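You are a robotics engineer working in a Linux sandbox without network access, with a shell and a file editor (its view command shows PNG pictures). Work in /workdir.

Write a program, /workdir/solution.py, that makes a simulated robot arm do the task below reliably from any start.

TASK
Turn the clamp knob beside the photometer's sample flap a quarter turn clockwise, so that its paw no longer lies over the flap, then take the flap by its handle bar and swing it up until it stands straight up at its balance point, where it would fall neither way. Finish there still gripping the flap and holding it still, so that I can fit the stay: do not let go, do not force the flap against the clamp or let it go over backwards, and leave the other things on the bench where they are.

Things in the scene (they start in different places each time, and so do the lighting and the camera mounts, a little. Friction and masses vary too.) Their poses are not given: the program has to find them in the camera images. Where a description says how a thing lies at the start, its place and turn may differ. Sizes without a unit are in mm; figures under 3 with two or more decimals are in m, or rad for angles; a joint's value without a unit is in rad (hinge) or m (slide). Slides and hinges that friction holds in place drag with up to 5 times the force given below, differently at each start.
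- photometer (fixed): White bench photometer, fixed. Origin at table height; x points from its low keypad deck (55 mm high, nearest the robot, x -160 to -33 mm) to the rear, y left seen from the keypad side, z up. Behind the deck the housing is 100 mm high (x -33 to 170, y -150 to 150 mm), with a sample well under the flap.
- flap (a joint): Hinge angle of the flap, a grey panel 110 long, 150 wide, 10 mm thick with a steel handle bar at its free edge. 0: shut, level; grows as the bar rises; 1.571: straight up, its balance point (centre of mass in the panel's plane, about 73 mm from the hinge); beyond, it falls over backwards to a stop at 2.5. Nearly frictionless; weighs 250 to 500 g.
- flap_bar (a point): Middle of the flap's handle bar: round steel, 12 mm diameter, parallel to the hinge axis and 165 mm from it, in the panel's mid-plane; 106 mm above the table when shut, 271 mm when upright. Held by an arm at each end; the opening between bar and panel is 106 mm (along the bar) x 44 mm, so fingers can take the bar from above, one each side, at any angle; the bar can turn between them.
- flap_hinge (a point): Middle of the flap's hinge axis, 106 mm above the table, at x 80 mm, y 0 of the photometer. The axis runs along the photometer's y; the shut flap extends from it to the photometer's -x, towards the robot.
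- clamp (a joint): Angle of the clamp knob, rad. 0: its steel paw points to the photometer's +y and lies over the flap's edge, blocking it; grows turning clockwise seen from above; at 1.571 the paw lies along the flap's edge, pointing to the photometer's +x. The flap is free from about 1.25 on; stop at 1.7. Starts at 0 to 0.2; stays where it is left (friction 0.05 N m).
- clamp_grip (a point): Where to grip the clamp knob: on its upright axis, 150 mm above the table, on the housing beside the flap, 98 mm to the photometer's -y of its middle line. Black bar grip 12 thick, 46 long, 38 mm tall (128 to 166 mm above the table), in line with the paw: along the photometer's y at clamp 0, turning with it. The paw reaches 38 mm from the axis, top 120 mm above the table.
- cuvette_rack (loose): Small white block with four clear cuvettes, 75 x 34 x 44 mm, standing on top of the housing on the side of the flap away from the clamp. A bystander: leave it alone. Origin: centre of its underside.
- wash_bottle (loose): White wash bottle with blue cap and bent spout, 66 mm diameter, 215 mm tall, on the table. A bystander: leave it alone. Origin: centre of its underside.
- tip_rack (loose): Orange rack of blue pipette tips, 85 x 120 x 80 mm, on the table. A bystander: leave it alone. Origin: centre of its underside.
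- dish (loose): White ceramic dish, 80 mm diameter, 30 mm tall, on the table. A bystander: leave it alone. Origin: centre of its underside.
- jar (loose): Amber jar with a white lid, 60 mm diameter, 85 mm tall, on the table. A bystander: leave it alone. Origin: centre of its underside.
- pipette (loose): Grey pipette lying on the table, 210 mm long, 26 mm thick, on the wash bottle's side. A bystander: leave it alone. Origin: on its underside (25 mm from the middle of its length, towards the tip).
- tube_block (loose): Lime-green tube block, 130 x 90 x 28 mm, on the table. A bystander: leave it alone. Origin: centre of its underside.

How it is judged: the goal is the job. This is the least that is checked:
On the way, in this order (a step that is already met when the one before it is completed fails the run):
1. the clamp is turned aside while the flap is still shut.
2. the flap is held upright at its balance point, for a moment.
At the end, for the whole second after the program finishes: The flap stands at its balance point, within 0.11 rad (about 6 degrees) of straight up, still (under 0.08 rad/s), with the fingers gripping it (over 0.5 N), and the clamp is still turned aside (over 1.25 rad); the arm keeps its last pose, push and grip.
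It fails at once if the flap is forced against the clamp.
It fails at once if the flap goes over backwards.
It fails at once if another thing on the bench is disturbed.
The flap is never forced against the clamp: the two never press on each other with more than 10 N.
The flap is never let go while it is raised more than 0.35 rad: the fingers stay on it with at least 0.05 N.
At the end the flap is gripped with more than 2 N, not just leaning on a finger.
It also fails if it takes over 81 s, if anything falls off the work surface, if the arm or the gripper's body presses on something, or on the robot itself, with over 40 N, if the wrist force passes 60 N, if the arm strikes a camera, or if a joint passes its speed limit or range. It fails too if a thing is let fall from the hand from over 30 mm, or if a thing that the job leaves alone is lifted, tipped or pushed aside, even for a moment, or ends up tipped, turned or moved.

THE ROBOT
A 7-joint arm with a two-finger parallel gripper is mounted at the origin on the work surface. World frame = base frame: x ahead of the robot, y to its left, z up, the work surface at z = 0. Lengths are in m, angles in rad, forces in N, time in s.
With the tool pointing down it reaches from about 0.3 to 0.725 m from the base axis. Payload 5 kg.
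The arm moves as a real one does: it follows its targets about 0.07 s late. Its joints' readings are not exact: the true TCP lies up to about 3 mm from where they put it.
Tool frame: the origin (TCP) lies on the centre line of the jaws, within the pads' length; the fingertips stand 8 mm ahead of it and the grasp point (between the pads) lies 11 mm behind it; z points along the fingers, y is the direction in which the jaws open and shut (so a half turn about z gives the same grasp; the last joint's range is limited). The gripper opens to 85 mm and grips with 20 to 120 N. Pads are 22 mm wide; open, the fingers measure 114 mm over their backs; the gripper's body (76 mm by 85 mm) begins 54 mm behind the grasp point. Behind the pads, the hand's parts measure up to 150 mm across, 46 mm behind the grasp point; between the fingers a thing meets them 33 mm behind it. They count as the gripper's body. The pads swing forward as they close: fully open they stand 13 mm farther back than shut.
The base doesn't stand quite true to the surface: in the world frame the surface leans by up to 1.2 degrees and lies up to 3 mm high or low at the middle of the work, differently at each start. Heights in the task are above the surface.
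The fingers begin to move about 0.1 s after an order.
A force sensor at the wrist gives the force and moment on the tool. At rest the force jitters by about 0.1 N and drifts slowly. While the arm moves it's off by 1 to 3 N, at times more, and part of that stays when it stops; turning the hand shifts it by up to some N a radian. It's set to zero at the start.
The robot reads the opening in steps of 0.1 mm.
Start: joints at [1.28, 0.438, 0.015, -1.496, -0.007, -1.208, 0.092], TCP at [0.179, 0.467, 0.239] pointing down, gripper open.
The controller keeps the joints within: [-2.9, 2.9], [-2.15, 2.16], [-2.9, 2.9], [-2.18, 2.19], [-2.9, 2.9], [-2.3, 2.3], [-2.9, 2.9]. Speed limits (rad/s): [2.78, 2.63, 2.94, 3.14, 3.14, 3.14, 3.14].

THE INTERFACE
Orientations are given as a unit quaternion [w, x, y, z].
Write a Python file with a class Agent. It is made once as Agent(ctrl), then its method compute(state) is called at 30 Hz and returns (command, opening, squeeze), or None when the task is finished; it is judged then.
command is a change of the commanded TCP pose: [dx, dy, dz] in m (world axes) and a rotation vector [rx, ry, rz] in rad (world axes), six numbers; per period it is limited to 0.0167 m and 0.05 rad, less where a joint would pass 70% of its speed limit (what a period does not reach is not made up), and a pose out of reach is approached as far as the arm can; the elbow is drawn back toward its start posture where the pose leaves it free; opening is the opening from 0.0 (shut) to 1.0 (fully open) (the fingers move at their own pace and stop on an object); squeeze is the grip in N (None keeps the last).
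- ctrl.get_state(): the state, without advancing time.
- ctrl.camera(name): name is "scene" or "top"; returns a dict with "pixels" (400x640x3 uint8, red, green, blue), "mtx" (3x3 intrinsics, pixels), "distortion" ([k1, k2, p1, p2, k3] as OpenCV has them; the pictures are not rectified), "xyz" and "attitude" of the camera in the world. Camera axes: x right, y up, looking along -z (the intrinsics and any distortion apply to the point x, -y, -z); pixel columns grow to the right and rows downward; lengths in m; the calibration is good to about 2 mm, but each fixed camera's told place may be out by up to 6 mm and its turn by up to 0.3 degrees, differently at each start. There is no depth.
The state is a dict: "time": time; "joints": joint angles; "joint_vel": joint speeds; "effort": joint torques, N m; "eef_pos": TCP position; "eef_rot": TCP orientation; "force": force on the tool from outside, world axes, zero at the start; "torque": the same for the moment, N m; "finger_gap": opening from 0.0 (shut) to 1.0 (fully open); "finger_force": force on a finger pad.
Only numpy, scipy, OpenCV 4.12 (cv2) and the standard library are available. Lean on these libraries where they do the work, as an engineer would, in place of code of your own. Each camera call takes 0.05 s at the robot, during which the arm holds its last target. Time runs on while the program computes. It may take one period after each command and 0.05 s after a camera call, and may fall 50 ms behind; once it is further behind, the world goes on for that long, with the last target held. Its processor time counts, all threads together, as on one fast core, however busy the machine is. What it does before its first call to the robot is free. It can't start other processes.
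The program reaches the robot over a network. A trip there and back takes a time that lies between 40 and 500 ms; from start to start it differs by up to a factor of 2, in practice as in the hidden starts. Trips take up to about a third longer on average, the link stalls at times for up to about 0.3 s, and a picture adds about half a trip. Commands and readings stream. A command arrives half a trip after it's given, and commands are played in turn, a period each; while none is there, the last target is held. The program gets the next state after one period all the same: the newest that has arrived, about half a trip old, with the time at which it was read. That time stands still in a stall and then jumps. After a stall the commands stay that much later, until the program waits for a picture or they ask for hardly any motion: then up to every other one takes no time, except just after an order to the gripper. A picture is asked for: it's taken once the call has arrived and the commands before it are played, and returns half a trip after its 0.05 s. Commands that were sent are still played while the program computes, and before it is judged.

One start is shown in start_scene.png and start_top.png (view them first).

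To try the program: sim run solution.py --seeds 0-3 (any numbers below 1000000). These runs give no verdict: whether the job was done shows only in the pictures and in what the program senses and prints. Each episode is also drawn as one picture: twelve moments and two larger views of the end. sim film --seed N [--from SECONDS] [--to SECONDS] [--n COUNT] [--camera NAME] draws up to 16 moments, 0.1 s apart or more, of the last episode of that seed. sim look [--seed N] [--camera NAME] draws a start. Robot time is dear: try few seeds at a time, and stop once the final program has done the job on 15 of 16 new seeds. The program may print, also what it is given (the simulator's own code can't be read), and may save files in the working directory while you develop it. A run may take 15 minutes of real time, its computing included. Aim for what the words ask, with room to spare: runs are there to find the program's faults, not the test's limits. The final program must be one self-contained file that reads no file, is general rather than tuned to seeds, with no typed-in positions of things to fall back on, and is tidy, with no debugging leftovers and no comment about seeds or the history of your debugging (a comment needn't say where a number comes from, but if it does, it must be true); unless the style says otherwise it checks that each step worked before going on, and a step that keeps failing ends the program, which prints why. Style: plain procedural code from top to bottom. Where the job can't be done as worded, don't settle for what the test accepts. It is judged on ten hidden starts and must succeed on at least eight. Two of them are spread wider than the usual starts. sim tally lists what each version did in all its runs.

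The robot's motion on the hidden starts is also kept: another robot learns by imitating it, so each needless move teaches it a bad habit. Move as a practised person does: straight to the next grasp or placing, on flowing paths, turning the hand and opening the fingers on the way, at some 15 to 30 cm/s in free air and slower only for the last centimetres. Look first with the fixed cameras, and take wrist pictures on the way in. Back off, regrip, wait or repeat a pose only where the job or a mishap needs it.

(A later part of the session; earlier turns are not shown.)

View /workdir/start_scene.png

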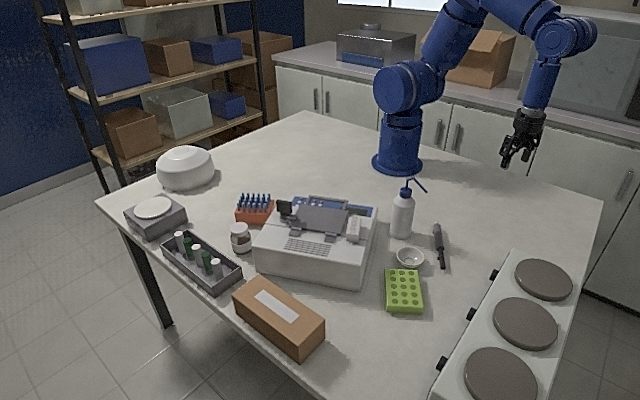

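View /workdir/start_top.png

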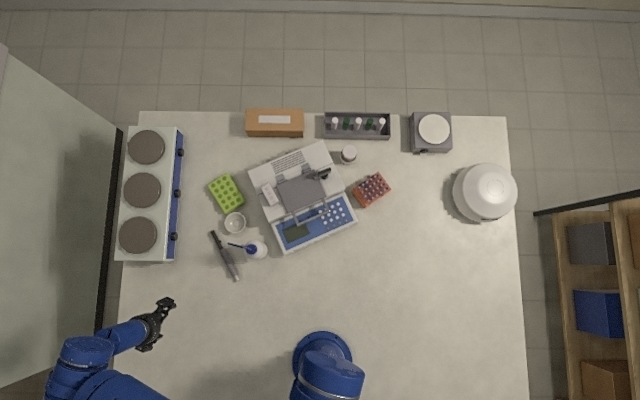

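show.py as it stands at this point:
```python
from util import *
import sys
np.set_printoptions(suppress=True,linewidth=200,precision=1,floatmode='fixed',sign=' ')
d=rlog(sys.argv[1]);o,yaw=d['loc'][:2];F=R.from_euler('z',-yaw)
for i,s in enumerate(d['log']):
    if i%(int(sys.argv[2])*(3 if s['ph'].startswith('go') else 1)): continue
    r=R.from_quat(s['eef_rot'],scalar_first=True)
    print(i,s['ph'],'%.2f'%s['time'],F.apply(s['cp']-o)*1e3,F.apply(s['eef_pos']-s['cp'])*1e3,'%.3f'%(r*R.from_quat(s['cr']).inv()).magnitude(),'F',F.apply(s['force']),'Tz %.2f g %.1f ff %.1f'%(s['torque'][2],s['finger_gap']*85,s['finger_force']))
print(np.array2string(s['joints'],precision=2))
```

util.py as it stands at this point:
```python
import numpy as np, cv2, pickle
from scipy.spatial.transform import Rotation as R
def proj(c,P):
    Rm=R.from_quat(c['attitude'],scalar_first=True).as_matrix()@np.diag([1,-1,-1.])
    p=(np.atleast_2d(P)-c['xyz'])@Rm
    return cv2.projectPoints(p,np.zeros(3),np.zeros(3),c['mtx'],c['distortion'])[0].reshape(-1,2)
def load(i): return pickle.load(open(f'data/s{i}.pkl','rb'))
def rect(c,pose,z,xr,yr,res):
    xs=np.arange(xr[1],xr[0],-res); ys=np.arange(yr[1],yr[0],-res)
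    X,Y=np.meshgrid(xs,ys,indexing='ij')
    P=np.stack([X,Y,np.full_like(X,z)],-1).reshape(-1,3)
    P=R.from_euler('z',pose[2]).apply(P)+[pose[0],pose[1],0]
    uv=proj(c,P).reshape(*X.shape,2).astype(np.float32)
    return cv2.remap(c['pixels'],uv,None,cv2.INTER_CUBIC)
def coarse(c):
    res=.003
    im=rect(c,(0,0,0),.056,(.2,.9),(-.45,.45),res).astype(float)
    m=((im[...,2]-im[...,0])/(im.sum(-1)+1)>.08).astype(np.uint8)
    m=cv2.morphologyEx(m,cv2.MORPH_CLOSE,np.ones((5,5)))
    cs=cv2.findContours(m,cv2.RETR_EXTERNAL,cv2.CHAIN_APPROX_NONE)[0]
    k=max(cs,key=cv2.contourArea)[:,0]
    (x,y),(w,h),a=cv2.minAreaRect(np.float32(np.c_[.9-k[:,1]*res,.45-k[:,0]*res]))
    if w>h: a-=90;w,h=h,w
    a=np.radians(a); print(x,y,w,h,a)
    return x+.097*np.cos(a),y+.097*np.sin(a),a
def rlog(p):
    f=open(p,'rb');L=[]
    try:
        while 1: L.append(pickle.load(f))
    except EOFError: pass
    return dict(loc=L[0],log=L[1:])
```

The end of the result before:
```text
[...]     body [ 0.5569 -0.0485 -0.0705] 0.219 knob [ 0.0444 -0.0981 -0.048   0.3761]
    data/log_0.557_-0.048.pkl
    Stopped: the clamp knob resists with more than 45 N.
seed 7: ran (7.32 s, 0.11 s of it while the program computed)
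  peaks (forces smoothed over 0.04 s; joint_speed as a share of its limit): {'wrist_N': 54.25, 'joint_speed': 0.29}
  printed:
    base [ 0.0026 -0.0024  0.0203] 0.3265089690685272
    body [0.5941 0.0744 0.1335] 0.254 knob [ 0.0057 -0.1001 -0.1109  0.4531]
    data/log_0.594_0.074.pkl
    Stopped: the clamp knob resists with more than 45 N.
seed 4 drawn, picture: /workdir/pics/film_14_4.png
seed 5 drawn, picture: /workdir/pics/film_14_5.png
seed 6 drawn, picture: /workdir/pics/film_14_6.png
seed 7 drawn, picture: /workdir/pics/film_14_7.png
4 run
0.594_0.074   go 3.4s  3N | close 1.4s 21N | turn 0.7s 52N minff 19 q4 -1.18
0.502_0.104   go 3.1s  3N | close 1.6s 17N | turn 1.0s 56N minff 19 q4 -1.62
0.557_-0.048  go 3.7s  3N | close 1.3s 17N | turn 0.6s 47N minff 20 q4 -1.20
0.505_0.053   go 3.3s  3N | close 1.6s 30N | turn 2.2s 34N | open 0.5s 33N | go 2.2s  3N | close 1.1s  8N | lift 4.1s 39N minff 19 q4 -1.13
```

```bash
cd /workdir; python3 show.py data/log_0.502* 1 | grep -v ' go '; python3 show.py data/log_0.557* 2 | grep -v ' go ';python3 show.py data/log_0.505* 3 | grep -v ' go '
```

```text
94 close 3.57 [ -3.2 -98.0 142.0] [  0.0   0.2  10.5] 0.002 F [ 0.3 -0.3 -0.2] Tz 0.01 g 44.0 ff 0.0
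95 close 3.60 [ -3.2 -98.0 142.0] [-0.0  0.4  8.4] 0.002 F [-0.6  0.3 -0.4] Tz -0.01 g 44.0 ff 0.0
96 close 3.63 [ -3.2 -98.0 142.0] [-0.1  0.5  6.6] 0.003 F [-0.4  0.1 -0.5] Tz -0.00 g 44.0 ff 0.0
97 close 3.67 [ -3.2 -98.0 142.0] [-0.1  0.6  4.9] 0.003 F [-0.1  0.2 -0.6] Tz 0.00 g 44.0 ff 0.0
98 close 3.68 [ -3.2 -98.0 142.0] [-0.1  0.7  4.2] 0.003 F [ 0.2  0.3 -0.2] Tz 0.00 g 44.0 ff 0.0
99 close 3.68 [ -3.2 -98.0 142.0] [-0.1  0.7  4.2] 0.003 F [ 0.2  0.3 -0.2] Tz 0.00 g 44.0 ff 0.0
100 close 3.68 [ -3.2 -98.0 142.0] [-0.1  0.7  4.2] 0.003 F [ 0.2  0.3 -0.2] Tz 0.00 g 44.0 ff 0.0
101 close 3.80 [ -3.2 -98.0 142.0] [-0.5  1.2  0.5] 0.005 F [-0.0 -0.2 -0.4] Tz -0.00 g 44.0 ff 0.0
102 close 3.83 [ -3.2 -98.0 142.0] [-0.5  1.1  0.2] 0.004 F [-0.0 -0.4 -0.4] Tz 0.00 g 44.0 ff 0.0
103 close 3.87 [ -3.2 -98.0 142.0] [-0.4  0.9  0.1] 0.004 F [ 0.0 -0.4 -0.3] Tz 0.01 g 44.0 ff 0.0
104 close 3.90 [ -3.2 -98.0 142.0] [-0.3  0.9 -0.0] 0.003 F [-0.1 -0.1 -0.3] Tz 0.00 g 41.5 ff 0.0
105 close 3.93 [ -3.2 -98.0 142.0] [-0.2  0.9 -0.1] 0.003 F [-0.1 -0.3 -0.0] Tz 0.01 g 36.9 ff 0.0
106 close 3.97 [ -3.2 -98.0 142.0] [-0.1  0.9 -0.1] 0.003 F [-0.1 -0.1  0.1] Tz 0.01 g 32.0 ff 0.0
107 close 4.00 [ -3.2 -98.0 142.0] [ 0.1  0.7 -0.1] 0.003 F [ 0.2  0.0 -0.0] Tz 0.01 g 28.7 ff 0.0
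108 close 4.03 [ -3.2 -98.0 142.0] [ 0.2  0.5 -0.2] 0.002 F [ 0.3 -0.3  0.4] Tz 0.01 g 27.7 ff 0.0
109 close 4.07 [ -3.2 -98.0 142.0] [ 0.0  0.4 -0.4] 0.002 F [ 0.2 -0.2  0.4] Tz -0.00 g 27.0 ff 0.0
110 close 4.10 [ -3.2 -98.0 142.0] [-0.2  0.3 -0.7] 0.002 F [-0.2 -0.2  0.2] Tz 0.00 g 26.5 ff 0.0
111 close 4.13 [ -3.2 -98.0 142.0] [-0.4  0.3 -0.9] 0.003 F [-0.4  0.1 -0.1] Tz -0.00 g 26.1 ff 0.0
112 close 4.17 [ -3.2 -98.0 142.0] [-0.5  0.3 -1.2] 0.003 F [ 0.9 -0.2  1.1] Tz 0.01 g 26.1 ff 0.5
113 close 4.20 [ -3.2 -98.0 142.0] [-0.5  0.3 -1.4] 0.003 F [ 2.0 -0.6  2.2] Tz 0.03 g 25.8 ff 1.3
114 close 4.23 [ -2.0 -98.1 142.0] [-1.4  0.4 -1.5] 0.003 F [ 3.5 -0.7  3.4] Tz 0.04 g 25.1 ff 1.9
115 close 4.27 [ -0.8 -98.2 142.0] [-2.4  0.5 -1.5] 0.003 F [ 4.5 -0.6  4.5] Tz 0.06 g 24.5 ff 2.4
116 close 4.30 [  0.4 -98.3 142.0] [-3.3  0.6 -1.6] 0.002 F [ 5.5 -0.7  6.0] Tz 0.07 g 23.8 ff 3.1
117 close 4.33 [  1.5 -98.5 142.0] [-4.2  0.6 -1.5] 0.002 F [ 6.8 -0.6  5.5] Tz 0.08 g 23.1 ff 3.5
118 close 4.37 [  2.7 -98.6 142.0] [-5.1  0.8 -1.4] 0.001 F [ 8.0 -1.0  1.2] Tz 0.09 g 22.4 ff 3.9
119 close 4.40 [  2.8 -98.6 142.0] [-5.0  0.8 -1.3] 0.001 F [ 9.9 -1.5 -2.0] Tz 0.12 g 21.9 ff 4.9
120 close 4.43 [  2.7 -98.6 142.0] [-4.7  0.7 -1.2] 0.001 F [11.8 -1.7 -3.5] Tz 0.14 g 21.2 ff 5.9
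121 close 4.47 [  2.6 -98.6 142.0] [-4.3  0.7 -1.2] 0.001 F [12.8 -1.9 -4.2] Tz 0.14 g 20.5 ff 6.5
122 close 4.50 [  2.5 -98.5 142.0] [-4.0  0.7 -1.1] 0.002 F [13.7 -2.9 -5.0] Tz 0.14 g 19.9 ff 6.9
123 close 4.53 [  2.4 -98.5 142.0] [-3.8  0.6 -1.1] 0.002 F [13.5 -3.7 -5.8] Tz 0.14 g 19.2 ff 7.0
124 close 4.57 [  2.2 -98.5 142.0] [-3.4  0.4 -1.1] 0.002 F [13.8 -3.0 -3.1] Tz 0.14 g 18.5 ff 7.0
125 close 4.60 [  2.0 -98.5 142.0] [-3.1  0.1 -1.2] 0.002 F [13.2 -1.6  0.6] Tz 0.14 g 17.8 ff 6.6
126 close 4.63 [  1.8 -98.5 142.0] [-2.5 -0.0 -1.2] 0.002 F [ 9.8 -0.2 -1.0] Tz 0.11 g 17.1 ff 4.8
127 close 4.67 [  1.9 -98.5 142.0] [-1.7  0.1 -0.9] 0.003 F [ 0.6 -0.5 -1.3] Tz 0.02 g 16.4 ff 0.3
128 close 4.69 [  1.9 -98.5 142.0] [-0.7  0.2 -0.6] 0.005 F [ 0.8  0.4 -0.2] Tz -0.00 g 16.0 ff 0.0
129 close 4.73 [  1.9 -98.5 142.0] [ 0.3  0.2  0.0] 0.005 F [ 0.1  0.5  0.3] Tz 0.01 g 15.0 ff 0.0
130 close 4.77 [  1.9 -98.5 142.0] [ 0.7  0.2  0.4] 0.005 F [-0.3 -0.2  0.1] Tz 0.01 g 14.4 ff 0.0
131 close 4.80 [  1.9 -98.5 142.0] [ 0.8  0.3  0.5] 0.005 F [-1.5 -0.2 -1.6] Tz 0.01 g 14.1 ff 0.7
132 close 4.83 [  1.9 -98.5 142.0] [ 0.7  0.2  0.5] 0.004 F [-0.3 -0.1 -0.2] Tz 0.01 g 14.1 ff 0.0
133 close 4.87 [  1.9 -98.5 142.0] [ 0.7  0.2  0.5] 0.004 F [-0.3 -0.1 -0.2] Tz 0.01 g 13.9 ff 0.0
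134 close 4.90 [  1.9 -98.5 142.0] [ 0.7  0.2  0.5] 0.004 F [-0.1  0.0 -0.1] Tz 0.01 g 13.9 ff 0.0
135 close 4.93 [  1.9 -98.5 142.0] [ 0.6  0.2  0.5] 0.003 F [-0.2 -0.1 -0.1] Tz -0.00 g 13.9 ff 0.0
136 close 4.97 [  1.9 -98.5 142.0] [ 0.6  0.2  0.5] 0.003 F [-0.2  0.0 -0.0] Tz 0.01 g 13.9 ff 0.0
137 close 5.00 [  1.9 -98.5 142.0] [ 0.5  0.3  0.4] 0.003 F [-0.2 -0.0 -0.1] Tz 0.01 g 13.9 ff 0.0
138 close 5.03 [  1.9 -98.5 142.0] [ 0.5  0.3  0.4] 0.002 F [-0.2  0.1 -0.1] Tz -0.00 g 13.9 ff 0.0
139 close 5.07 [  1.9 -98.5 142.0] [ 0.4  0.4  0.3] 0.002 F [-2.6  0.1  2.2] Tz 0.03 g 13.1 ff 1.4
140 close 5.10 [  1.7 -98.5 142.0] [ 0.4  0.4  0.3] 0.001 F [-2.6  0.1  5.8] Tz 0.16 g 12.5 ff 7.9
141 close 5.13 [  1.8 -98.5 142.0] [ 0.3  0.4  0.3] 0.001 F [-3.9  0.3 12.1] Tz 0.17 g 12.0 ff 16.8
142 close 5.17 [  1.7 -98.5 142.0] [ 0.4  0.4  0.2] 0.002 F [-4.2  0.8 16.0] Tz 0.15 g 12.0 ff 19.7
143 turn 5.20 [  1.7 -98.4 142.4] [ 0.4  0.3 -0.2] 0.002 F [-5.4  1.3 19.5] Tz 0.16 g 12.0 ff 20.1
144 turn 5.23 [  1.7 -98.3 142.7] [ 0.5  0.2 -0.5] 0.006 F [-5.9  1.7 22.7] Tz 0.16 g 12.0 ff 20.4
145 turn 5.27 [  1.7 -98.2 143.1] [ 0.5  0.1 -0.9] 0.011 F [-6.8  2.2 26.0] Tz 0.16 g 12.0 ff 20.7
146 turn 5.30 [  1.6 -98.2 143.4] [ 0.6  0.0 -1.3] 0.016 F [-7.1  2.1 27.9] Tz 0.16 g 12.0 ff 20.3
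147 turn 5.33 [  1.6 -98.1 143.7] [ 0.6 -0.0 -1.6] 0.021 F [-7.9  2.1 26.3] Tz 0.17 g 11.8 ff 19.4
148 turn 5.37 [  1.6 -98.1 143.9] [ 0.7 -0.1 -1.9] 0.027 F [-8.6  2.0 28.4] Tz 0.16 g 11.8 ff 19.3
149 turn 5.40 [  1.5 -98.0 144.1] [ 0.7 -0.1 -2.1] 0.033 F [-9.3  2.3 31.6] Tz 0.17 g 11.8 ff 19.7
150 turn 5.43 [  1.5 -98.0 144.3] [ 0.8 -0.1 -2.3] 0.037 F [-10.1   2.4  35.1] Tz 0.18 g 11.8 ff 20.1
151 turn 5.47 [  1.5 -98.0 144.6] [ 0.9 -0.2 -2.6] 0.040 F [-11.5   2.5  40.5] Tz 0.17 g 11.6 ff 34.8
152 turn 5.50 [  1.4 -98.0 144.9] [ 0.9 -0.2 -2.9] 0.042 F [-10.8   3.0  41.8] Tz 0.16 g 11.6 ff 34.9
153 turn 5.53 [  1.4 -98.0 145.1] [ 0.9 -0.2 -3.2] 0.044 F [-9.9  2.6 42.5] Tz 0.17 g 11.6 ff 35.1
154 turn 5.57 [  1.3 -98.0 145.3] [ 0.9 -0.2 -3.4] 0.045 F [-8.1  1.8 42.4] Tz 0.17 g 11.6 ff 35.1
155 turn 5.60 [  1.4 -98.0 145.5] [ 0.8 -0.2 -3.5] 0.043 F [-6.3  2.4 39.6] Tz 0.17 g 11.6 ff 34.7
156 turn 5.63 [  1.4 -98.0 145.6] [ 0.7 -0.2 -3.5] 0.042 F [-5.3  1.8 29.7] Tz 0.16 g 11.6 ff 33.2
157 turn 5.67 [  1.4 -98.0 145.5] [ 0.7 -0.2 -3.4] 0.044 F [-3.7  1.4 19.2] Tz 0.16 g 11.6 ff 31.6
158 turn 5.70 [  1.5 -98.0 145.2] [ 0.6 -0.2 -3.0] 0.056 F [-2.4  1.3 14.5] Tz 0.16 g 11.6 ff 30.9
159 turn 5.73 [  1.6 -98.0 144.9] [ 0.4 -0.2 -2.7] 0.071 F [-1.5  1.8 14.1] Tz 0.16 g 11.6 ff 30.8
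160 turn 5.77 [  1.6 -98.0 144.6] [ 0.4 -0.2 -2.5] 0.088 F [-0.7  1.7 13.6] Tz 0.16 g 11.6 ff 30.8
161 turn 5.80 [  1.7 -98.0 144.4] [ 0.3 -0.2 -2.2] 0.108 F [  0.3   1.5  13.2] Tz 0.15 g 11.6 ff 30.7
162 turn 5.83 [  1.8 -98.0 144.2] [ 0.2 -0.2 -2.0] 0.130 F [  1.3   1.5  12.6] Tz 0.16 g 11.6 ff 30.6
163 turn 5.87 [  1.8 -98.0 144.1] [ 0.1 -0.2 -1.8] 0.153 F [ 2.4  1.2  6.3] Tz 0.15 g 11.6 ff 29.8
164 turn 5.90 [  1.9 -98.0 143.8] [-0.0 -0.1 -1.5] 0.178 F [ 3.3  1.0 -4.3] Tz 0.14 g 11.6 ff 29.1
165 turn 5.93 [  1.9 -98.0 143.4] [-0.1 -0.1 -1.1] 0.204 F [  4.6   0.9 -13.2] Tz 0.14 g 11.6 ff 29.1
166 turn 5.97 [  2.0 -98.0 143.0] [-0.2 -0.1 -0.5] 0.231 F [  5.7   0.7 -20.7] Tz 0.14 g 11.6 ff 29.0
167 turn 6.00 [  2.1 -98.0 142.4] [-0.3 -0.1  0.0] 0.255 F [  6.3   0.6 -24.1] Tz 0.14 g 11.6 ff 29.0
168 turn 6.03 [  2.1 -98.0 142.0] [-0.4 -0.1  0.5] 0.267 F [  5.8   0.6 -23.9] Tz 0.16 g 11.6 ff 29.1
169 turn 6.07 [  2.2 -98.0 141.6] [-0.5  0.0  0.9] 0.277 F [  6.1  -3.6 -24.1] Tz 0.16 g 11.6 ff 29.1
170 turn 6.10 [  2.2 -98.1 141.3] [-0.6  0.3  1.2] 0.284 F [  8.2  -8.2 -27.9] Tz 0.15 g 11.6 ff 29.1
171 turn 6.13 [  2.2 -98.2 141.0] [-0.9  0.5  1.7] 0.278 F [ 10.6  -9.2 -41.6] Tz 0.16 g 11.4 ff 29.1
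172 turn 6.17 [  2.3 -98.3 140.5] [-1.1  0.6  2.5] 0.261 F [ 12.7  -8.1 -53.7] Tz 0.16 g 11.4 ff 29.1
[ 0.15  0.57 -0.08 -1.62  0.05 -0.96 -1.20]
112 close 4.17 [ 44.4 -98.0 142.0] [  0.2   0.5  10.7] 0.003 F [-0.1  0.6 -0.1] Tz -0.00 g 44.0 ff 0.0
114 close 4.24 [ 44.4 -98.0 142.0] [ 0.1  0.4  7.0] 0.002 F [ 0.0  0.4 -0.1] Tz -0.00 g 44.0 ff 0.0
116 close 4.31 [ 44.4 -98.0 142.0] [ 0.1  0.4  3.8] 0.002 F [-0.4  0.5  0.2] Tz -0.00 g 44.0 ff 0.0
118 close 4.38 [ 44.4 -98.0 142.0] [-0.0  0.4  1.4] 0.002 F [-0.0  0.7 -0.1] Tz -0.00 g 44.0 ff 0.0
120 close 4.44 [ 44.4 -98.0 142.0] [-0.2  0.3  0.2] 0.002 F [-0.6  0.3 -0.1] Tz -0.01 g 44.0 ff 0.0
122 close 4.51 [ 44.4 -98.0 142.0] [-0.2  0.3 -0.2] 0.002 F [-0.4 -0.1  0.1] Tz -0.02 g 41.5 ff 0.0
124 close 4.58 [ 44.4 -98.0 142.0] [-0.1  0.3 -0.6] 0.002 F [-0.2 -0.2  0.1] Tz -0.01 g 32.0 ff 0.0
126 close 4.64 [ 44.4 -98.0 142.0] [-0.2  0.4 -1.0] 0.003 F [-0.1  0.1  0.2] Tz -0.01 g 26.9 ff 0.0
128 close 4.71 [ 44.4 -98.0 142.0] [-0.4  0.4 -1.5] 0.004 F [-0.5  0.0  0.3] Tz -0.01 g 25.5 ff 0.0
130 close 4.78 [ 44.4 -98.0 142.0] [-0.6  0.4 -2.0] 0.004 F [-0.2  0.1  0.3] Tz -0.02 g 24.1 ff 0.0
132 close 4.84 [ 44.4 -98.0 142.0] [-0.8  0.4 -2.5] 0.005 F [-0.2 -0.0  0.0] Tz -0.01 g 22.9 ff 0.0
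134 close 4.91 [ 44.4 -98.0 142.0] [-0.9  0.4 -2.9] 0.006 F [-0.2  0.3 -0.2] Tz -0.01 g 21.5 ff 0.0
136 close 4.97 [ 44.4 -98.0 142.0] [-0.8  0.4 -2.6] 0.005 F [-0.4 -0.1 -0.1] Tz -0.00 g 20.1 ff 0.0
138 close 5.04 [ 44.4 -98.0 142.0] [-0.5  0.4 -1.8] 0.004 F [ 1.1  0.1 -1.3] Tz -0.02 g 18.8 ff 0.7
140 close 5.11 [ 45.6 -98.1 142.0] [-1.1  0.4 -0.8] 0.002 F [ 3.3 -0.5 -3.2] Tz -0.04 g 17.6 ff 1.6
142 close 5.17 [ 47.2 -98.1 142.0] [-2.1  0.5 -0.1] 0.002 F [ 5.6 -0.9 -5.2] Tz -0.06 g 16.2 ff 2.9
144 close 5.24 [ 47.0 -98.1 142.0] [-1.5  0.5  0.3] 0.003 F [ 8.4 -1.7 -8.2] Tz -0.07 g 14.9 ff 4.5
146 close 5.31 [ 46.8 -98.1 142.0] [-0.8  0.5  0.4] 0.004 F [11.6 -2.0 -9.8] Tz -0.09 g 13.7 ff 6.0
148 close 5.38 [ 46.8 -98.1 142.0] [-0.3  0.4  0.3] 0.005 F [15.4 -1.5 -7.5] Tz -0.10 g 12.3 ff 7.9
150 close 5.43 [ 48.0 -98.2 142.0] [-1.1  0.5  0.3] 0.005 F [ 5.3 -0.5 -1.9] Tz -0.12 g 11.7 ff 20.2
152 turn 5.51 [ 47.3 -98.1 142.1] [-0.2  0.4  0.2] 0.004 F [-1.5 -0.8  4.1] Tz -0.13 g 11.7 ff 22.0
154 turn 5.58 [ 47.2 -98.0 142.4] [-0.2  0.2 -0.1] 0.013 F [ 0.1  1.0  9.6] Tz -0.13 g 11.7 ff 22.1
156 turn 5.63 [ 47.1 -97.8 142.7] [-0.0  0.0 -0.5] 0.033 F [-1.2  2.6 13.2] Tz -0.12 g 11.7 ff 22.6
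158 turn 5.70 [ 47.1 -97.7 142.9] [ 0.1 -0.0 -0.5] 0.063 F [-2.9  1.1 -4.9] Tz -0.09 g 11.7 ff 20.3
160 turn 5.78 [ 47.0 -97.8 142.4] [ 0.2  0.0 -0.0] 0.101 F [-4.1 -1.5 -6.6] Tz -0.10 g 11.6 ff 36.0
162 turn 5.84 [ 46.9 -97.8 142.2] [ 0.2  0.1  0.2] 0.142 F [-1.7 -1.7 -5.0] Tz 0.13 g 11.6 ff 36.4
164 turn 5.91 [ 47.0 -97.8 142.1] [ 0.1  0.1  0.3] 0.180 F [  0.6  -2.4 -11.9] Tz 0.15 g 11.6 ff 35.6
166 turn 5.97 [ 47.1 -97.9 141.6] [ 0.1  0.2  1.0] 0.209 F [  0.9  -3.2 -32.6] Tz 0.14 g 11.6 ff 32.4
168 turn 6.04 [ 47.2 -98.0 140.7] [ 0.1  0.3  2.0] 0.192 F [  3.5  -7.8 -40.5] Tz 0.16 g 11.6 ff 31.2
[-0.21  0.78  0.06 -1.20 -0.04 -1.17 -1.50]
102 close 3.79 [ -0.2 -98.0 142.0] [ 0.3  0.1  6.6] 0.002 F [ 0.7 -0.1 -0.0] Tz 0.00 g 44.0 ff 0.0
105 close 3.90 [ -0.2 -98.0 142.0] [ 0.1  0.0  2.1] 0.001 F [-0.1 -0.3 -0.8] Tz 0.00 g 44.0 ff 0.0
108 close 3.97 [ -0.2 -98.0 142.0] [-0.0  0.2  0.6] 0.002 F [ 0.1 -0.6 -0.5] Tz -0.01 g 44.0 ff 0.0
111 close 3.97 [ -0.2 -98.0 142.0] [-0.0  0.2  0.6] 0.002 F [ 0.1 -0.6 -0.5] Tz -0.01 g 44.0 ff 0.0
114 close 4.19 [ -0.2 -98.0 142.0] [ 0.2  0.3 -0.3] 0.002 F [ 0.1 -0.8 -0.2] Tz 0.00 g 26.5 ff 0.0
117 close 4.29 [ -0.2 -98.0 142.0] [ 0.1  0.4 -0.5] 0.003 F [ 0.3 -0.5 -0.0] Tz 0.00 g 26.1 ff 0.0
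120 close 4.40 [ -0.2 -98.0 142.0] [ 0.1  0.1 -0.4] 0.002 F [ 0.1 -0.5  0.3] Tz -0.00 g 25.5 ff 0.0
123 close 4.50 [ -0.2 -98.0 142.0] [-0.2  0.1 -0.9] 0.003 F [ 1.5 -1.1  1.1] Tz 0.02 g 24.0 ff 0.6
126 close 4.59 [ -0.2 -98.0 142.0] [-0.1  0.2 -1.3] 0.003 F [ 0.3 -0.5 11.4] Tz 0.00 g 24.0 ff 5.7
129 close 4.70 [ -1.3 -97.8 142.0] [ 1.4 -0.2 -1.4] 0.003 F [  0.7   1.8  20.1] Tz 0.05 g 23.5 ff 9.9
132 close 4.80 [ -0.2 -98.0 142.0] [ 0.9 -0.0 -1.2] 0.002 F [ 4.7 -1.2  9.8] Tz 0.03 g 21.6 ff 6.2
135 close 4.89 [  3.4 -98.7 142.0] [-2.1  0.5 -1.1] 0.001 F [ 8.8 -1.9 13.3] Tz 0.07 g 19.9 ff 10.2
138 close 5.00 [  5.0 -99.0 142.0] [-2.9  0.7 -0.9] 0.003 F [12.9 -3.3  9.0] Tz 0.11 g 17.8 ff 10.6
141 close 5.10 [  4.9 -98.9 142.0] [-2.0  0.5 -0.9] 0.005 F [16.3 -4.8  8.4] Tz 0.14 g 15.9 ff 13.1
144 close 5.20 [  4.2 -98.8 142.0] [-1.5  0.1 -0.7] 0.008 F [ 18.3 -10.4  -5.7] Tz 0.13 g 13.8 ff 10.5
147 close 5.30 [  4.7 -98.9 142.0] [-1.0 -0.1 -0.6] 0.008 F [ 10.3  -8.3 -16.9] Tz 0.14 g 11.8 ff 14.5
150 turn 5.40 [  4.6 -99.3 140.7] [-0.5  0.3  0.8] 0.005 F [ -1.5  -8.9 -20.1] Tz 0.14 g 11.7 ff 21.5
153 turn 5.50 [  4.2 -99.4 140.5] [-0.1  0.3  0.9] 0.017 F [-3.0 -3.9 -7.6] Tz 0.19 g 11.7 ff 23.5
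156 turn 5.60 [  3.9 -99.4 140.7] [ 0.0  0.3  0.7] 0.052 F [-0.2 -4.1 -5.4] Tz 0.17 g 11.7 ff 23.6
159 turn 5.70 [  3.9 -99.4 140.8] [ 0.0  0.4  0.6] 0.106 F [ 1.9 -5.7 -4.0] Tz 0.15 g 11.7 ff 23.4
162 turn 5.80 [  4.0 -99.6 140.4] [ 0.2  0.6  1.1] 0.169 F [ -3.8  -7.5 -19.4] Tz 0.15 g 11.6 ff 31.1
165 turn 5.90 [  3.8 -99.5 140.2] [ 0.3  0.4  1.3] 0.241 F [ -4.9  -1.0 -12.3] Tz 0.19 g 11.6 ff 32.2
168 turn 5.99 [  3.7 -99.4 140.2] [ 0.4  0.2  1.2] 0.311 F [ -6.7  -0.8 -11.1] Tz 0.20 g 11.6 ff 32.4
171 turn 6.10 [  3.5 -99.3 140.4] [ 0.4  0.2  0.9] 0.364 F [-7.2 -1.4  1.6] Tz 0.20 g 11.6 ff 34.5
174 turn 6.20 [  3.3 -99.2 140.6] [ 0.4  0.1  0.7] 0.406 F [-6.1  3.5 -1.8] Tz 0.20 g 11.6 ff 33.7
177 turn 6.30 [  3.1 -98.9 141.3] [ 0.4 -0.2 -0.0] 0.444 F [-9.8  5.9 12.1] Tz 0.23 g 11.6 ff 36.1
180 turn 6.40 [  2.7 -98.7 141.8] [ 0.5 -0.3 -0.5] 0.467 F [-9.4  4.7 10.0] Tz 0.22 g 11.6 ff 35.8
183 turn 6.50 [  2.4 -98.5 142.0] [ 0.5 -0.3 -0.7] 0.479 F [-9.4  6.1  7.1] Tz 0.23 g 11.6 ff 35.5
186 turn 6.60 [  2.1 -98.4 141.8] [ 0.5 -0.2 -0.5] 0.480 F [-9.2  5.2  1.9] Tz 0.24 g 11.6 ff 34.9
189 turn 6.70 [  1.8 -98.2 141.7] [ 0.4 -0.1 -0.4] 0.470 F [-8.5  4.1 -2.3] Tz 0.22 g 11.6 ff 34.4
192 turn 6.80 [  1.6 -98.0 141.1] [ 0.4 -0.0  0.2] 0.450 F [ -6.3   3.2 -13.4] Tz 0.21 g 11.6 ff 32.7
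195 turn 6.90 [  1.4 -97.8 140.5] [ 0.3  0.1  0.8] 0.419 F [ -4.2   2.6 -14.8] Tz 0.21 g 11.6 ff 32.2
198 turn 6.99 [  1.3 -97.5 140.3] [ 0.2  0.1  1.0] 0.385 F [ -3.6   3.1 -12.0] Tz 0.21 g 11.6 ff 32.6
201 turn 7.09 [  1.1 -97.2 140.3] [ 0.2  0.1  1.0] 0.332 F [-5.2  5.0 -8.0] Tz 0.20 g 11.6 ff 33.4
204 turn 7.19 [  0.9 -96.8 140.5] [ 0.3 -0.0  0.7] 0.268 F [-5.5  6.7 -1.1] Tz 0.21 g 11.6 ff 34.3
207 turn 7.30 [  0.7 -96.3 141.0] [ 0.4 -0.3  0.1] 0.187 F [-6.0 10.0 11.9] Tz 0.22 g 11.6 ff 36.3
210 turn 7.40 [  0.6 -95.8 141.8] [ 0.5 -0.5 -0.7] 0.117 F [-7.5 12.0 17.0] Tz 0.21 g 11.6 ff 37.1
213 turn 7.50 [  0.5 -95.4 142.2] [ 0.5 -0.7 -1.2] 0.062 F [-5.4 10.0 12.6] Tz 0.21 g 11.6 ff 36.7
216 open 7.60 [  0.5 -95.3 142.2] [ 0.6 -0.6 -1.1] 0.024 F [-5.5  9.9  9.8] Tz 0.20 g 11.6 ff 36.4
219 open 7.70 [  0.5 -95.3 142.2] [ 0.6 -0.6 -1.2] 0.004 F [-5.6 11.8 10.4] Tz 0.20 g 11.6 ff 36.4
222 open 7.80 [  0.5 -95.3 142.2] [ 0.7 -0.5 -1.2] 0.002 F [-12.0  13.6  22.9] Tz 0.18 g 11.6 ff 38.1
225 open 7.90 [  0.5 -95.3 142.2] [ 0.7 -0.3 -1.2] 0.002 F [-7.5  2.8 12.9] Tz 0.03 g 11.6 ff 36.8
228 open 8.00 [  0.5 -95.3 142.2] [ 0.5 -0.1 -1.1] 0.003 F [ 1.6 -5.4 -1.0] Tz 0.00 g 11.6 ff 34.0
297 close 10.30 [-80.3   2.2  93.0] [  2.5   0.2  22.6] 0.007 F [ 0.6 -0.3 -0.5] Tz 0.01 g 38.0 ff 0.0
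300 close 10.40 [-80.3   2.2  93.0] [ 0.9 -1.2 13.9] 0.003 F [ 0.3  0.3 -0.4] Tz -0.00 g 38.0 ff 0.0
303 close 10.49 [-80.3   2.2  93.0] [ 0.1 -1.0  7.7] 0.002 F [-0.3 -0.6 -0.5] Tz 0.00 g 38.0 ff 0.0
306 close 10.59 [-80.3   2.2  93.0] [ 0.3 -0.1  2.9] 0.002 F [ 0.0 -0.6 -0.7] Tz 0.00 g 38.0 ff 0.0
309 close 10.70 [-80.3   2.2  93.0] [-0.1  0.5  0.2] 0.003 F [ 0.5 -0.6 -0.2] Tz -0.01 g 38.0 ff 0.0
312 close 10.80 [-80.3   2.2  93.0] [-1.1  0.6 -0.0] 0.003 F [ 0.4 -0.8 -0.1] Tz 0.00 g 32.2 ff 0.0
315 close 10.90 [-80.3   2.2  93.0] [-1.9  0.7  0.1] 0.003 F [ 0.2 -0.3  0.1] Tz 0.00 g 21.0 ff 0.0
318 close 11.00 [-80.3   2.2  93.0] [-2.4  0.9  0.0] 0.004 F [ 0.4 -0.4 -0.1] Tz 0.00 g 19.0 ff 0.0
321 close 11.10 [-80.3   2.2  93.0] [-1.2  0.6  0.1] 0.002 F [ 0.4 -0.2 -0.0] Tz 0.01 g 16.9 ff 0.0
324 close 11.20 [-80.3   2.2  93.0] [-0.2  0.3  0.2] 0.001 F [ 0.4 -0.5 -0.1] Tz 0.00 g 14.9 ff 0.0
327 close 11.30 [-80.3   2.2  93.0] [ 0.2  0.2  0.2] 0.001 F [-0.0 -0.4  0.1] Tz 0.01 g 13.0 ff 0.2
330 close 11.39 [-81.1   2.2  93.0] [ 0.6  0.2  0.2] 0.001 F [-3.2  2.2  5.8] Tz 0.19 g 11.4 ff 19.8
333 lift 11.50 [-81.1   2.4  93.8] [ 0.7 -0.0 -0.6] 0.001 F [-6.9  1.9  3.8] Tz 0.18 g 11.4 ff 20.7
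336 lift 11.60 [-81.1   2.5  96.3] [ 0.7 -0.1 -3.1] 0.001 F [-7.9  2.4  5.3] Tz 0.19 g 11.4 ff 20.8
339 lift 11.70 [-81.0   2.6 100.3] [ 0.6 -0.2 -7.1] 0.001 F [-8.4  3.2  6.3] Tz 0.20 g 11.4 ff 20.9
342 lift 11.80 [-80.8   2.7 105.6] [  0.3  -0.3 -12.5] 0.001 F [-1.6  1.9  5.1] Tz 0.19 g 11.4 ff 20.6
345 lift 11.90 [-79.8   2.6 112.2] [ -0.7  -0.1 -18.7] 0.002 F [-5.0 -0.4 -2.0] Tz 0.18 g 11.4 ff 20.1
348 lift 12.00 [-78.8   2.5 119.9] [ -1.7  -0.1 -25.9] 0.002 F [-1.3 -0.7 -2.2] Tz 0.19 g 11.4 ff 20.1
351 lift 12.10 [-76.9   2.4 128.5] [ -3.7   0.1 -32.9] 0.002 F [ 3.1 -4.2 -2.8] Tz 0.19 g 11.4 ff 20.1
354 lift 12.20 [-74.3   2.3 137.9] [ -6.2   0.3 -37.9] 0.004 F [ 4.1 -4.9 -3.7] Tz 0.19 g 11.4 ff 20.0
357 lift 12.29 [-71.0   2.2 147.9] [ -9.0   0.3 -41.8] 0.003 F [ 2.6 -3.6 -4.6] Tz 0.22 g 11.4 ff 19.9
360 lift 12.40 [-66.9   2.2 158.3] [-12.3   0.4 -43.7] 0.003 F [ 3.2 -5.4 -4.0] Tz 0.22 g 11.4 ff 19.9
363 lift 12.50 [-61.8   2.1 168.9] [-15.8   0.4 -45.0] 0.002 F [ 2.1 -4.5 -3.5] Tz 0.23 g 11.4 ff 19.8
366 lift 12.59 [-55.8   2.1 179.6] [-19.8   0.4 -46.4] 0.002 F [ 2.0 -2.6 -3.4] Tz 0.22 g 11.4 ff 19.6
369 lift 12.70 [-48.8   2.2 190.1] [-23.7   0.3 -45.9] 0.003 F [ 0.6 -2.2 -3.3] Tz 0.19 g 11.4 ff 19.6
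372 lift 12.80 [-40.9   2.3 200.2] [-28.0   0.1 -45.8] 0.003 F [ 1.3  0.4 -4.9] Tz 0.20 g 11.4 ff 19.5
375 lift 12.90 [-32.1   2.5 209.7] [-32.4  -0.3 -44.6] 0.002 F [ 5.4  9.5 -5.3] Tz 0.17 g 11.4 ff 19.7
378 lift 12.99 [-22.8   3.0 218.1] [-36.6  -1.1 -43.2] 0.004 F [10.7 16.9 -9.3] Tz 0.22 g 11.4 ff 20.2
381 lift 13.10 [-13.4   3.2 225.3] [-38.9  -1.4 -38.8] 0.007 F [  9.3   9.1 -10.0] Tz 0.23 g 11.4 ff 20.6
384 lift 13.20 [ -3.0   2.8 232.5] [-41.9  -0.8 -35.4] 0.009 F [  9.1   1.6 -11.2] Tz 0.23 g 11.4 ff 20.7
387 lift 13.30 [   7.6    2.6  238.7] [-43.1  -0.5 -30.3] 0.012 F [ 14.0   2.5 -15.1] Tz 0.23 g 11.4 ff 20.4
390 lift 13.40 [  15.7    2.4  242.5] [-39.9  -0.2 -22.3] 0.019 F [ 20.0  -1.8 -26.1] Tz 0.21 g 11.4 ff 19.6
393 lift 13.50 [  18.4    2.1  243.5] [-32.8   0.2 -14.8] 0.021 F [ 19.8  -6.9 -30.1] Tz 0.21 g 11.4 ff 19.4
396 lift 13.60 [  20.5    1.9  244.4] [-25.9   0.6  -9.1] 0.018 F [ 17.5 -10.1 -31.2] Tz 0.24 g 11.3 ff 19.5
399 lift 13.70 [  22.6    1.7  245.7] [-17.8   0.9  -3.8] 0.015 F [ 14.4 -12.9 -28.9] Tz 0.24 g 11.3 ff 19.5
402 lift 13.80 [  25.2    1.5  247.4] [-10.5   1.1  -0.2] 0.014 F [  8.6 -14.0 -20.7] Tz 0.27 g 11.3 ff 19.8
405 lift 13.90 [  34.0    1.5  251.8] [-14.7   1.1  -2.7] 0.011 F [-0.4 -9.5 -2.0] Tz 0.29 g 11.3 ff 21.3
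408 lift 14.00 [  43.6    1.6  255.6] [-23.7   0.9  -6.1] 0.009 F [  3.0  -6.4 -12.0] Tz 0.29 g 11.3 ff 20.6
411 lift 14.10 [  52.4    1.7  257.6] [-30.4   0.9  -7.0] 0.011 F [  7.5  -9.2 -21.9] Tz 0.27 g 11.3 ff 19.8
414 lift 14.20 [  57.8    1.7  258.2] [-33.2   0.9  -6.4] 0.011 F [ 10.0  -9.9 -29.3] Tz 0.26 g 11.3 ff 19.5
417 lift 14.29 [  59.9    1.7  258.1] [-31.8   1.1  -3.9] 0.009 F [  9.9  -7.0 -35.4] Tz 0.20 g 11.3 ff 19.4
420 lift 14.40 [  61.4    2.0  258.9] [-22.2   1.2   0.9] 0.011 F [  9.6  -8.4 -33.5] Tz 0.20 g 11.3 ff 19.4
423 lift 14.50 [  63.3    2.2  260.3] [-14.0   1.1   2.3] 0.010 F [  4.0  -8.6 -21.2] Tz 0.23 g 11.1 ff 20.2
426 lift 14.59 [  69.8    2.5  262.7] [-14.1   0.8   1.1] 0.009 F [-1.5 -4.1  0.1] Tz 0.24 g 11.1 ff 22.3
429 lift 14.70 [  75.6    2.8  264.8] [-15.5   0.4  -0.7] 0.008 F [-4.5  2.0 23.0] Tz 0.24 g 11.3 ff 24.7
432 lift 14.80 [  79.2    3.1  266.1] [-17.9   0.2  -1.7] 0.008 F [-2.0 -1.8  7.4] Tz 0.22 g 11.1 ff 23.1
435 lift 14.89 [  82.6    3.1  266.0] [-20.8   0.2  -1.4] 0.007 F [ 0.2 -2.8 -9.3] Tz 0.24 g 11.1 ff 21.7
438 lift 15.00 [  84.3    3.1  265.4] [-19.2   0.2  -0.2] 0.002 F [  0.6  -3.1 -20.1] Tz 0.23 g 11.1 ff 20.6
441 lift 15.09 [  84.5    3.1  265.0] [-11.6   0.3   1.1] 0.003 F [ -0.6  -4.8 -12.7] Tz 0.23 g 11.1 ff 21.1
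444 lift 15.20 [  84.5    3.0  265.4] [-5.0  0.4  1.1] 0.003 F [-0.5 -5.1 -1.8] Tz 0.23 g 11.1 ff 22.0
447 lift 15.30 [  84.5    3.0  266.0] [-2.5  0.3  0.7] 0.002 F [-0.9 -1.9 -1.6] Tz 0.24 g 11.1 ff 22.1
450 lift 15.39 [  84.5    3.1  266.2] [-0.4  0.3  0.5] 0.002 F [-0.8 -1.9  2.9] Tz 0.25 g 11.1 ff 22.5
453 lift 15.50 [  84.5    3.2  266.2] [ 0.9  0.2  0.3] 0.002 F [-0.6 -0.5 13.0] Tz 0.23 g 11.3 ff 23.5
[ 0.15  0.60  0.14 -1.13 -0.08 -1.41 -1.72]
```

```bash
cd /workdir; cat > kin.py <<'E'
from util import *
import glob
from scipy.optimize import least_squares
np.set_printoptions(suppress=True,linewidth=200,precision=3)
L=sum([rlog(f)['log'] for f in glob.glob('data/log_*')],[])[::6]
Q=np.array([s['joints'] for s in L]);P=np.array([s['eef_pos'] for s in L]);O=R.from_quat([s['eef_rot'] for s in L],scalar_first=True)
import itertools
def fk(Q,sg,p):
    r=R.identity(len(Q));x=np.zeros((len(Q),3))
    for i in range(7):
        r=r*R.from_euler('zy'[i%2],sg[i]*Q[:,i]); x=x+r.apply(p[i])
    return x,r
best=min(((np.std((fk(Q,sg,np.zeros((7,3)))[1].inv()*O).as_matrix(),0).sum(),sg) for sg in itertools.product([1,-1],repeat=7) if sg[1]==1));print(best);sg=best[1]
f=least_squares(lambda p:np.r_[(fk(Q,sg,p.reshape(7,3))[0]-P).ravel(),1e-4*p],np.zeros(21));print(f.x.reshape(7,3),np.abs(f.fun).max())
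R0=(fk(Q,sg,np.zeros((7,3)))[1].inv()*O).mean();print(R0.as_rotvec())
pickle.dump((sg,f.x.reshape(7,3),R0),open('data/kin.pkl','wb'))
for s in rlog('data/log_0.505_0.053.pkl')['log'][330::4]: print(s['joints'],s['effort'].round(1),s['force'].round(0))
E
python3 kin.py
```

```text
(np.float64(2.2578451519632234e-15), (1, 1, 1, -1, 1, -1, 1))
[[ 0.     0.05   0.331]
 [-0.     0.05   0.21 ]
 [ 0.    -0.041  0.21 ]
 [-0.    -0.041  0.17 ]
 [ 0.    -0.03   0.17 ]
 [ 0.    -0.03   0.175]
 [ 0.    -0.     0.175]] 3.3097801359878945e-05
[0.    0.    3.141]
[ 0.13   0.498  0.025 -1.918 -0.017 -0.726 -1.834] [ 18.7 -12.5 -18.8  29.4   3.5   1.9  -0.7] [-4.  1.  6.]
[ 0.134  0.5    0.02  -1.916 -0.012 -0.726 -1.838] [ 18.3 -12.1 -19.1  29.9   3.5   1.3  -0.7] [-7. -1.  4.]
[ 0.138  0.501  0.014 -1.915 -0.009 -0.726 -1.841] [ 18.2 -12.1 -18.9  30.2   3.4   0.9  -0.7] [-8. -1.  6.]
[ 0.142  0.502  0.01  -1.913 -0.005 -0.726 -1.845] [ 17.8 -16.1 -20.1  26.8   3.4   1.4  -0.7] [-2.  1.  5.]
[ 0.145  0.502  0.005 -1.912 -0.002 -0.726 -1.848] [ 18.9 -30.4 -19.9  30.3   3.7  -2.2  -0.7] [-6. -3. -2.]
[ 0.149  0.502  0.001 -1.908  0.001 -0.732 -1.85 ] [ 18.3 -96.  -19.6  27.9   4.   -6.   -0.7] [ 3. -1. -2.]
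[ 0.152  0.496 -0.004 -1.898  0.004 -0.751 -1.852] [  19.7 -109.9  -19.7   25.3    4.5   -6.7   -0.7] [ 6. -3. -4.]
[ 0.156  0.481 -0.007 -1.887  0.006 -0.777 -1.854] [  18.9 -100.1  -19.    28.2    4.2   -6.4   -0.6] [ 4. -3. -3.]
[ 0.158  0.463 -0.01  -1.871  0.007 -0.81  -1.854] [ 19.1 -95.  -18.6  29.7   4.2  -6.6  -0.6] [ 4. -3. -4.]
[ 0.161  0.446 -0.011 -1.851  0.008 -0.845 -1.854] [ 18.4 -86.  -18.1  31.3   4.   -5.9  -0.1] [ 3. -2. -3.]
[ 0.163  0.431 -0.011 -1.822  0.008 -0.89  -1.854] [ 18.8 -85.6 -16.1  33.    3.2  -5.4   1.3] [ 1. -1. -3.]
[ 0.166  0.419 -0.011 -1.789  0.008 -0.934 -1.849] [ 14.9 -83.6  -7.8  34.2   1.4  -5.8   1.1] [ 1.  8. -5.]
[ 0.168  0.412 -0.011 -1.752  0.009 -0.977 -1.844] [  8.5 -81.9   6.2  34.2  -2.   -6.9   1.1] [ 3. 20. -9.]
[ 0.169  0.409 -0.007 -1.704  0.009 -1.027 -1.835] [ 10.2 -80.2   9.6  34.3  -6.   -7.3   1.1] [ 5.  6. -9.]
[ 0.169  0.409  0.    -1.654  0.007 -1.074 -1.825] [  8.8 -43.2  12.1  34.9  -7.6  -8.5   1.1] [  8.   7. -11.]
[ 0.169  0.41   0.011 -1.599  0.002 -1.116 -1.814] [  8.9   5.3   8.8  31.1  -7.2 -12.1   1.1] [ 19.   7. -26.]
[ 0.169  0.42   0.022 -1.55  -0.004 -1.152 -1.803] [  1.1  -4.3  11.6  38.   -5.8 -12.7   1.1] [ 22.   1. -31.]
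[ 0.169  0.438  0.034 -1.493 -0.012 -1.195 -1.793] [-15.2 -16.   14.5  36.9  -4.3 -11.3   1.2] [ 18.  -4. -29.]
[ 0.168  0.46   0.048 -1.433 -0.021 -1.235 -1.781] [-14.4 -38.7  10.7  22.3  -2.8  -8.5   1.1] [ 14.  -9. -21.]
[ 0.167  0.471  0.054 -1.409 -0.024 -1.252 -1.778] [-13.  -36.6  12.3  27.1  -2.8  -4.8   1.2] [ 3. -8. -3.]
[ 0.166  0.474  0.055 -1.401 -0.024 -1.258 -1.776] [-15.9 -19.7  15.1  38.   -4.6  -7.6   1.2] [ 10.  -5. -19.]
[ 0.166  0.478  0.058 -1.388 -0.025 -1.265 -1.774] [-16.3 -21.   14.4  41.9  -4.6  -9.2   1.1] [ 13.  -5. -29.]
[ 0.164  0.489  0.066 -1.357 -0.029 -1.288 -1.767] [-17.8  -0.3  19.5  54.4  -6.4  -9.    1.1] [ 11.  -2. -35.]
[ 0.162  0.514  0.083 -1.296 -0.039 -1.321 -1.756] [-15.5 -28.3  11.1  36.9  -4.9  -8.    1.1] [ 10.  -6. -29.]
[ 0.161  0.535  0.094 -1.256 -0.047 -1.344 -1.748] [-14.9 -46.1  10.1  25.6  -4.1  -4.3   1.1] [ 0. -4.  0.]
[ 0.16   0.545  0.101 -1.238 -0.052 -1.353 -1.743] [-16.9 -24.9  10.2  24.5  -4.2  -3.2   1.1] [-5. -0. 26.]
[ 0.159  0.547  0.104 -1.233 -0.053 -1.357 -1.741] [-18.8 -14.1  16.4  37.3  -5.2  -5.    1.1] [ 2. -3. -7.]
[ 0.157  0.557  0.111 -1.213 -0.059 -1.372 -1.734] [-19.5   7.   21.   52.7  -6.2  -5.5   1.1] [  2.  -3. -20.]
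[ 0.154  0.58   0.127 -1.17  -0.069 -1.393 -1.727] [-13.9 -48.8   8.7  27.9  -4.1  -4.7   1.1] [ 2. -4. -6.]
[ 0.153  0.592  0.135 -1.148 -0.074 -1.406 -1.722] [-15.5 -32.7  12.5  31.6  -4.6  -4.4   1.1] [ 0. -3.  1.]
[ 0.152  0.599  0.139 -1.136 -0.078 -1.411 -1.719] [-17.3 -31.2  12.1  29.4  -5.   -4.2   1.1] [ 0. -2.  3.]
[ 0.152  0.601  0.141 -1.133 -0.079 -1.411 -1.718] [-18.7 -31.3  12.5  28.3  -4.7  -4.3   1.1] [-1. -1. 12.]
```

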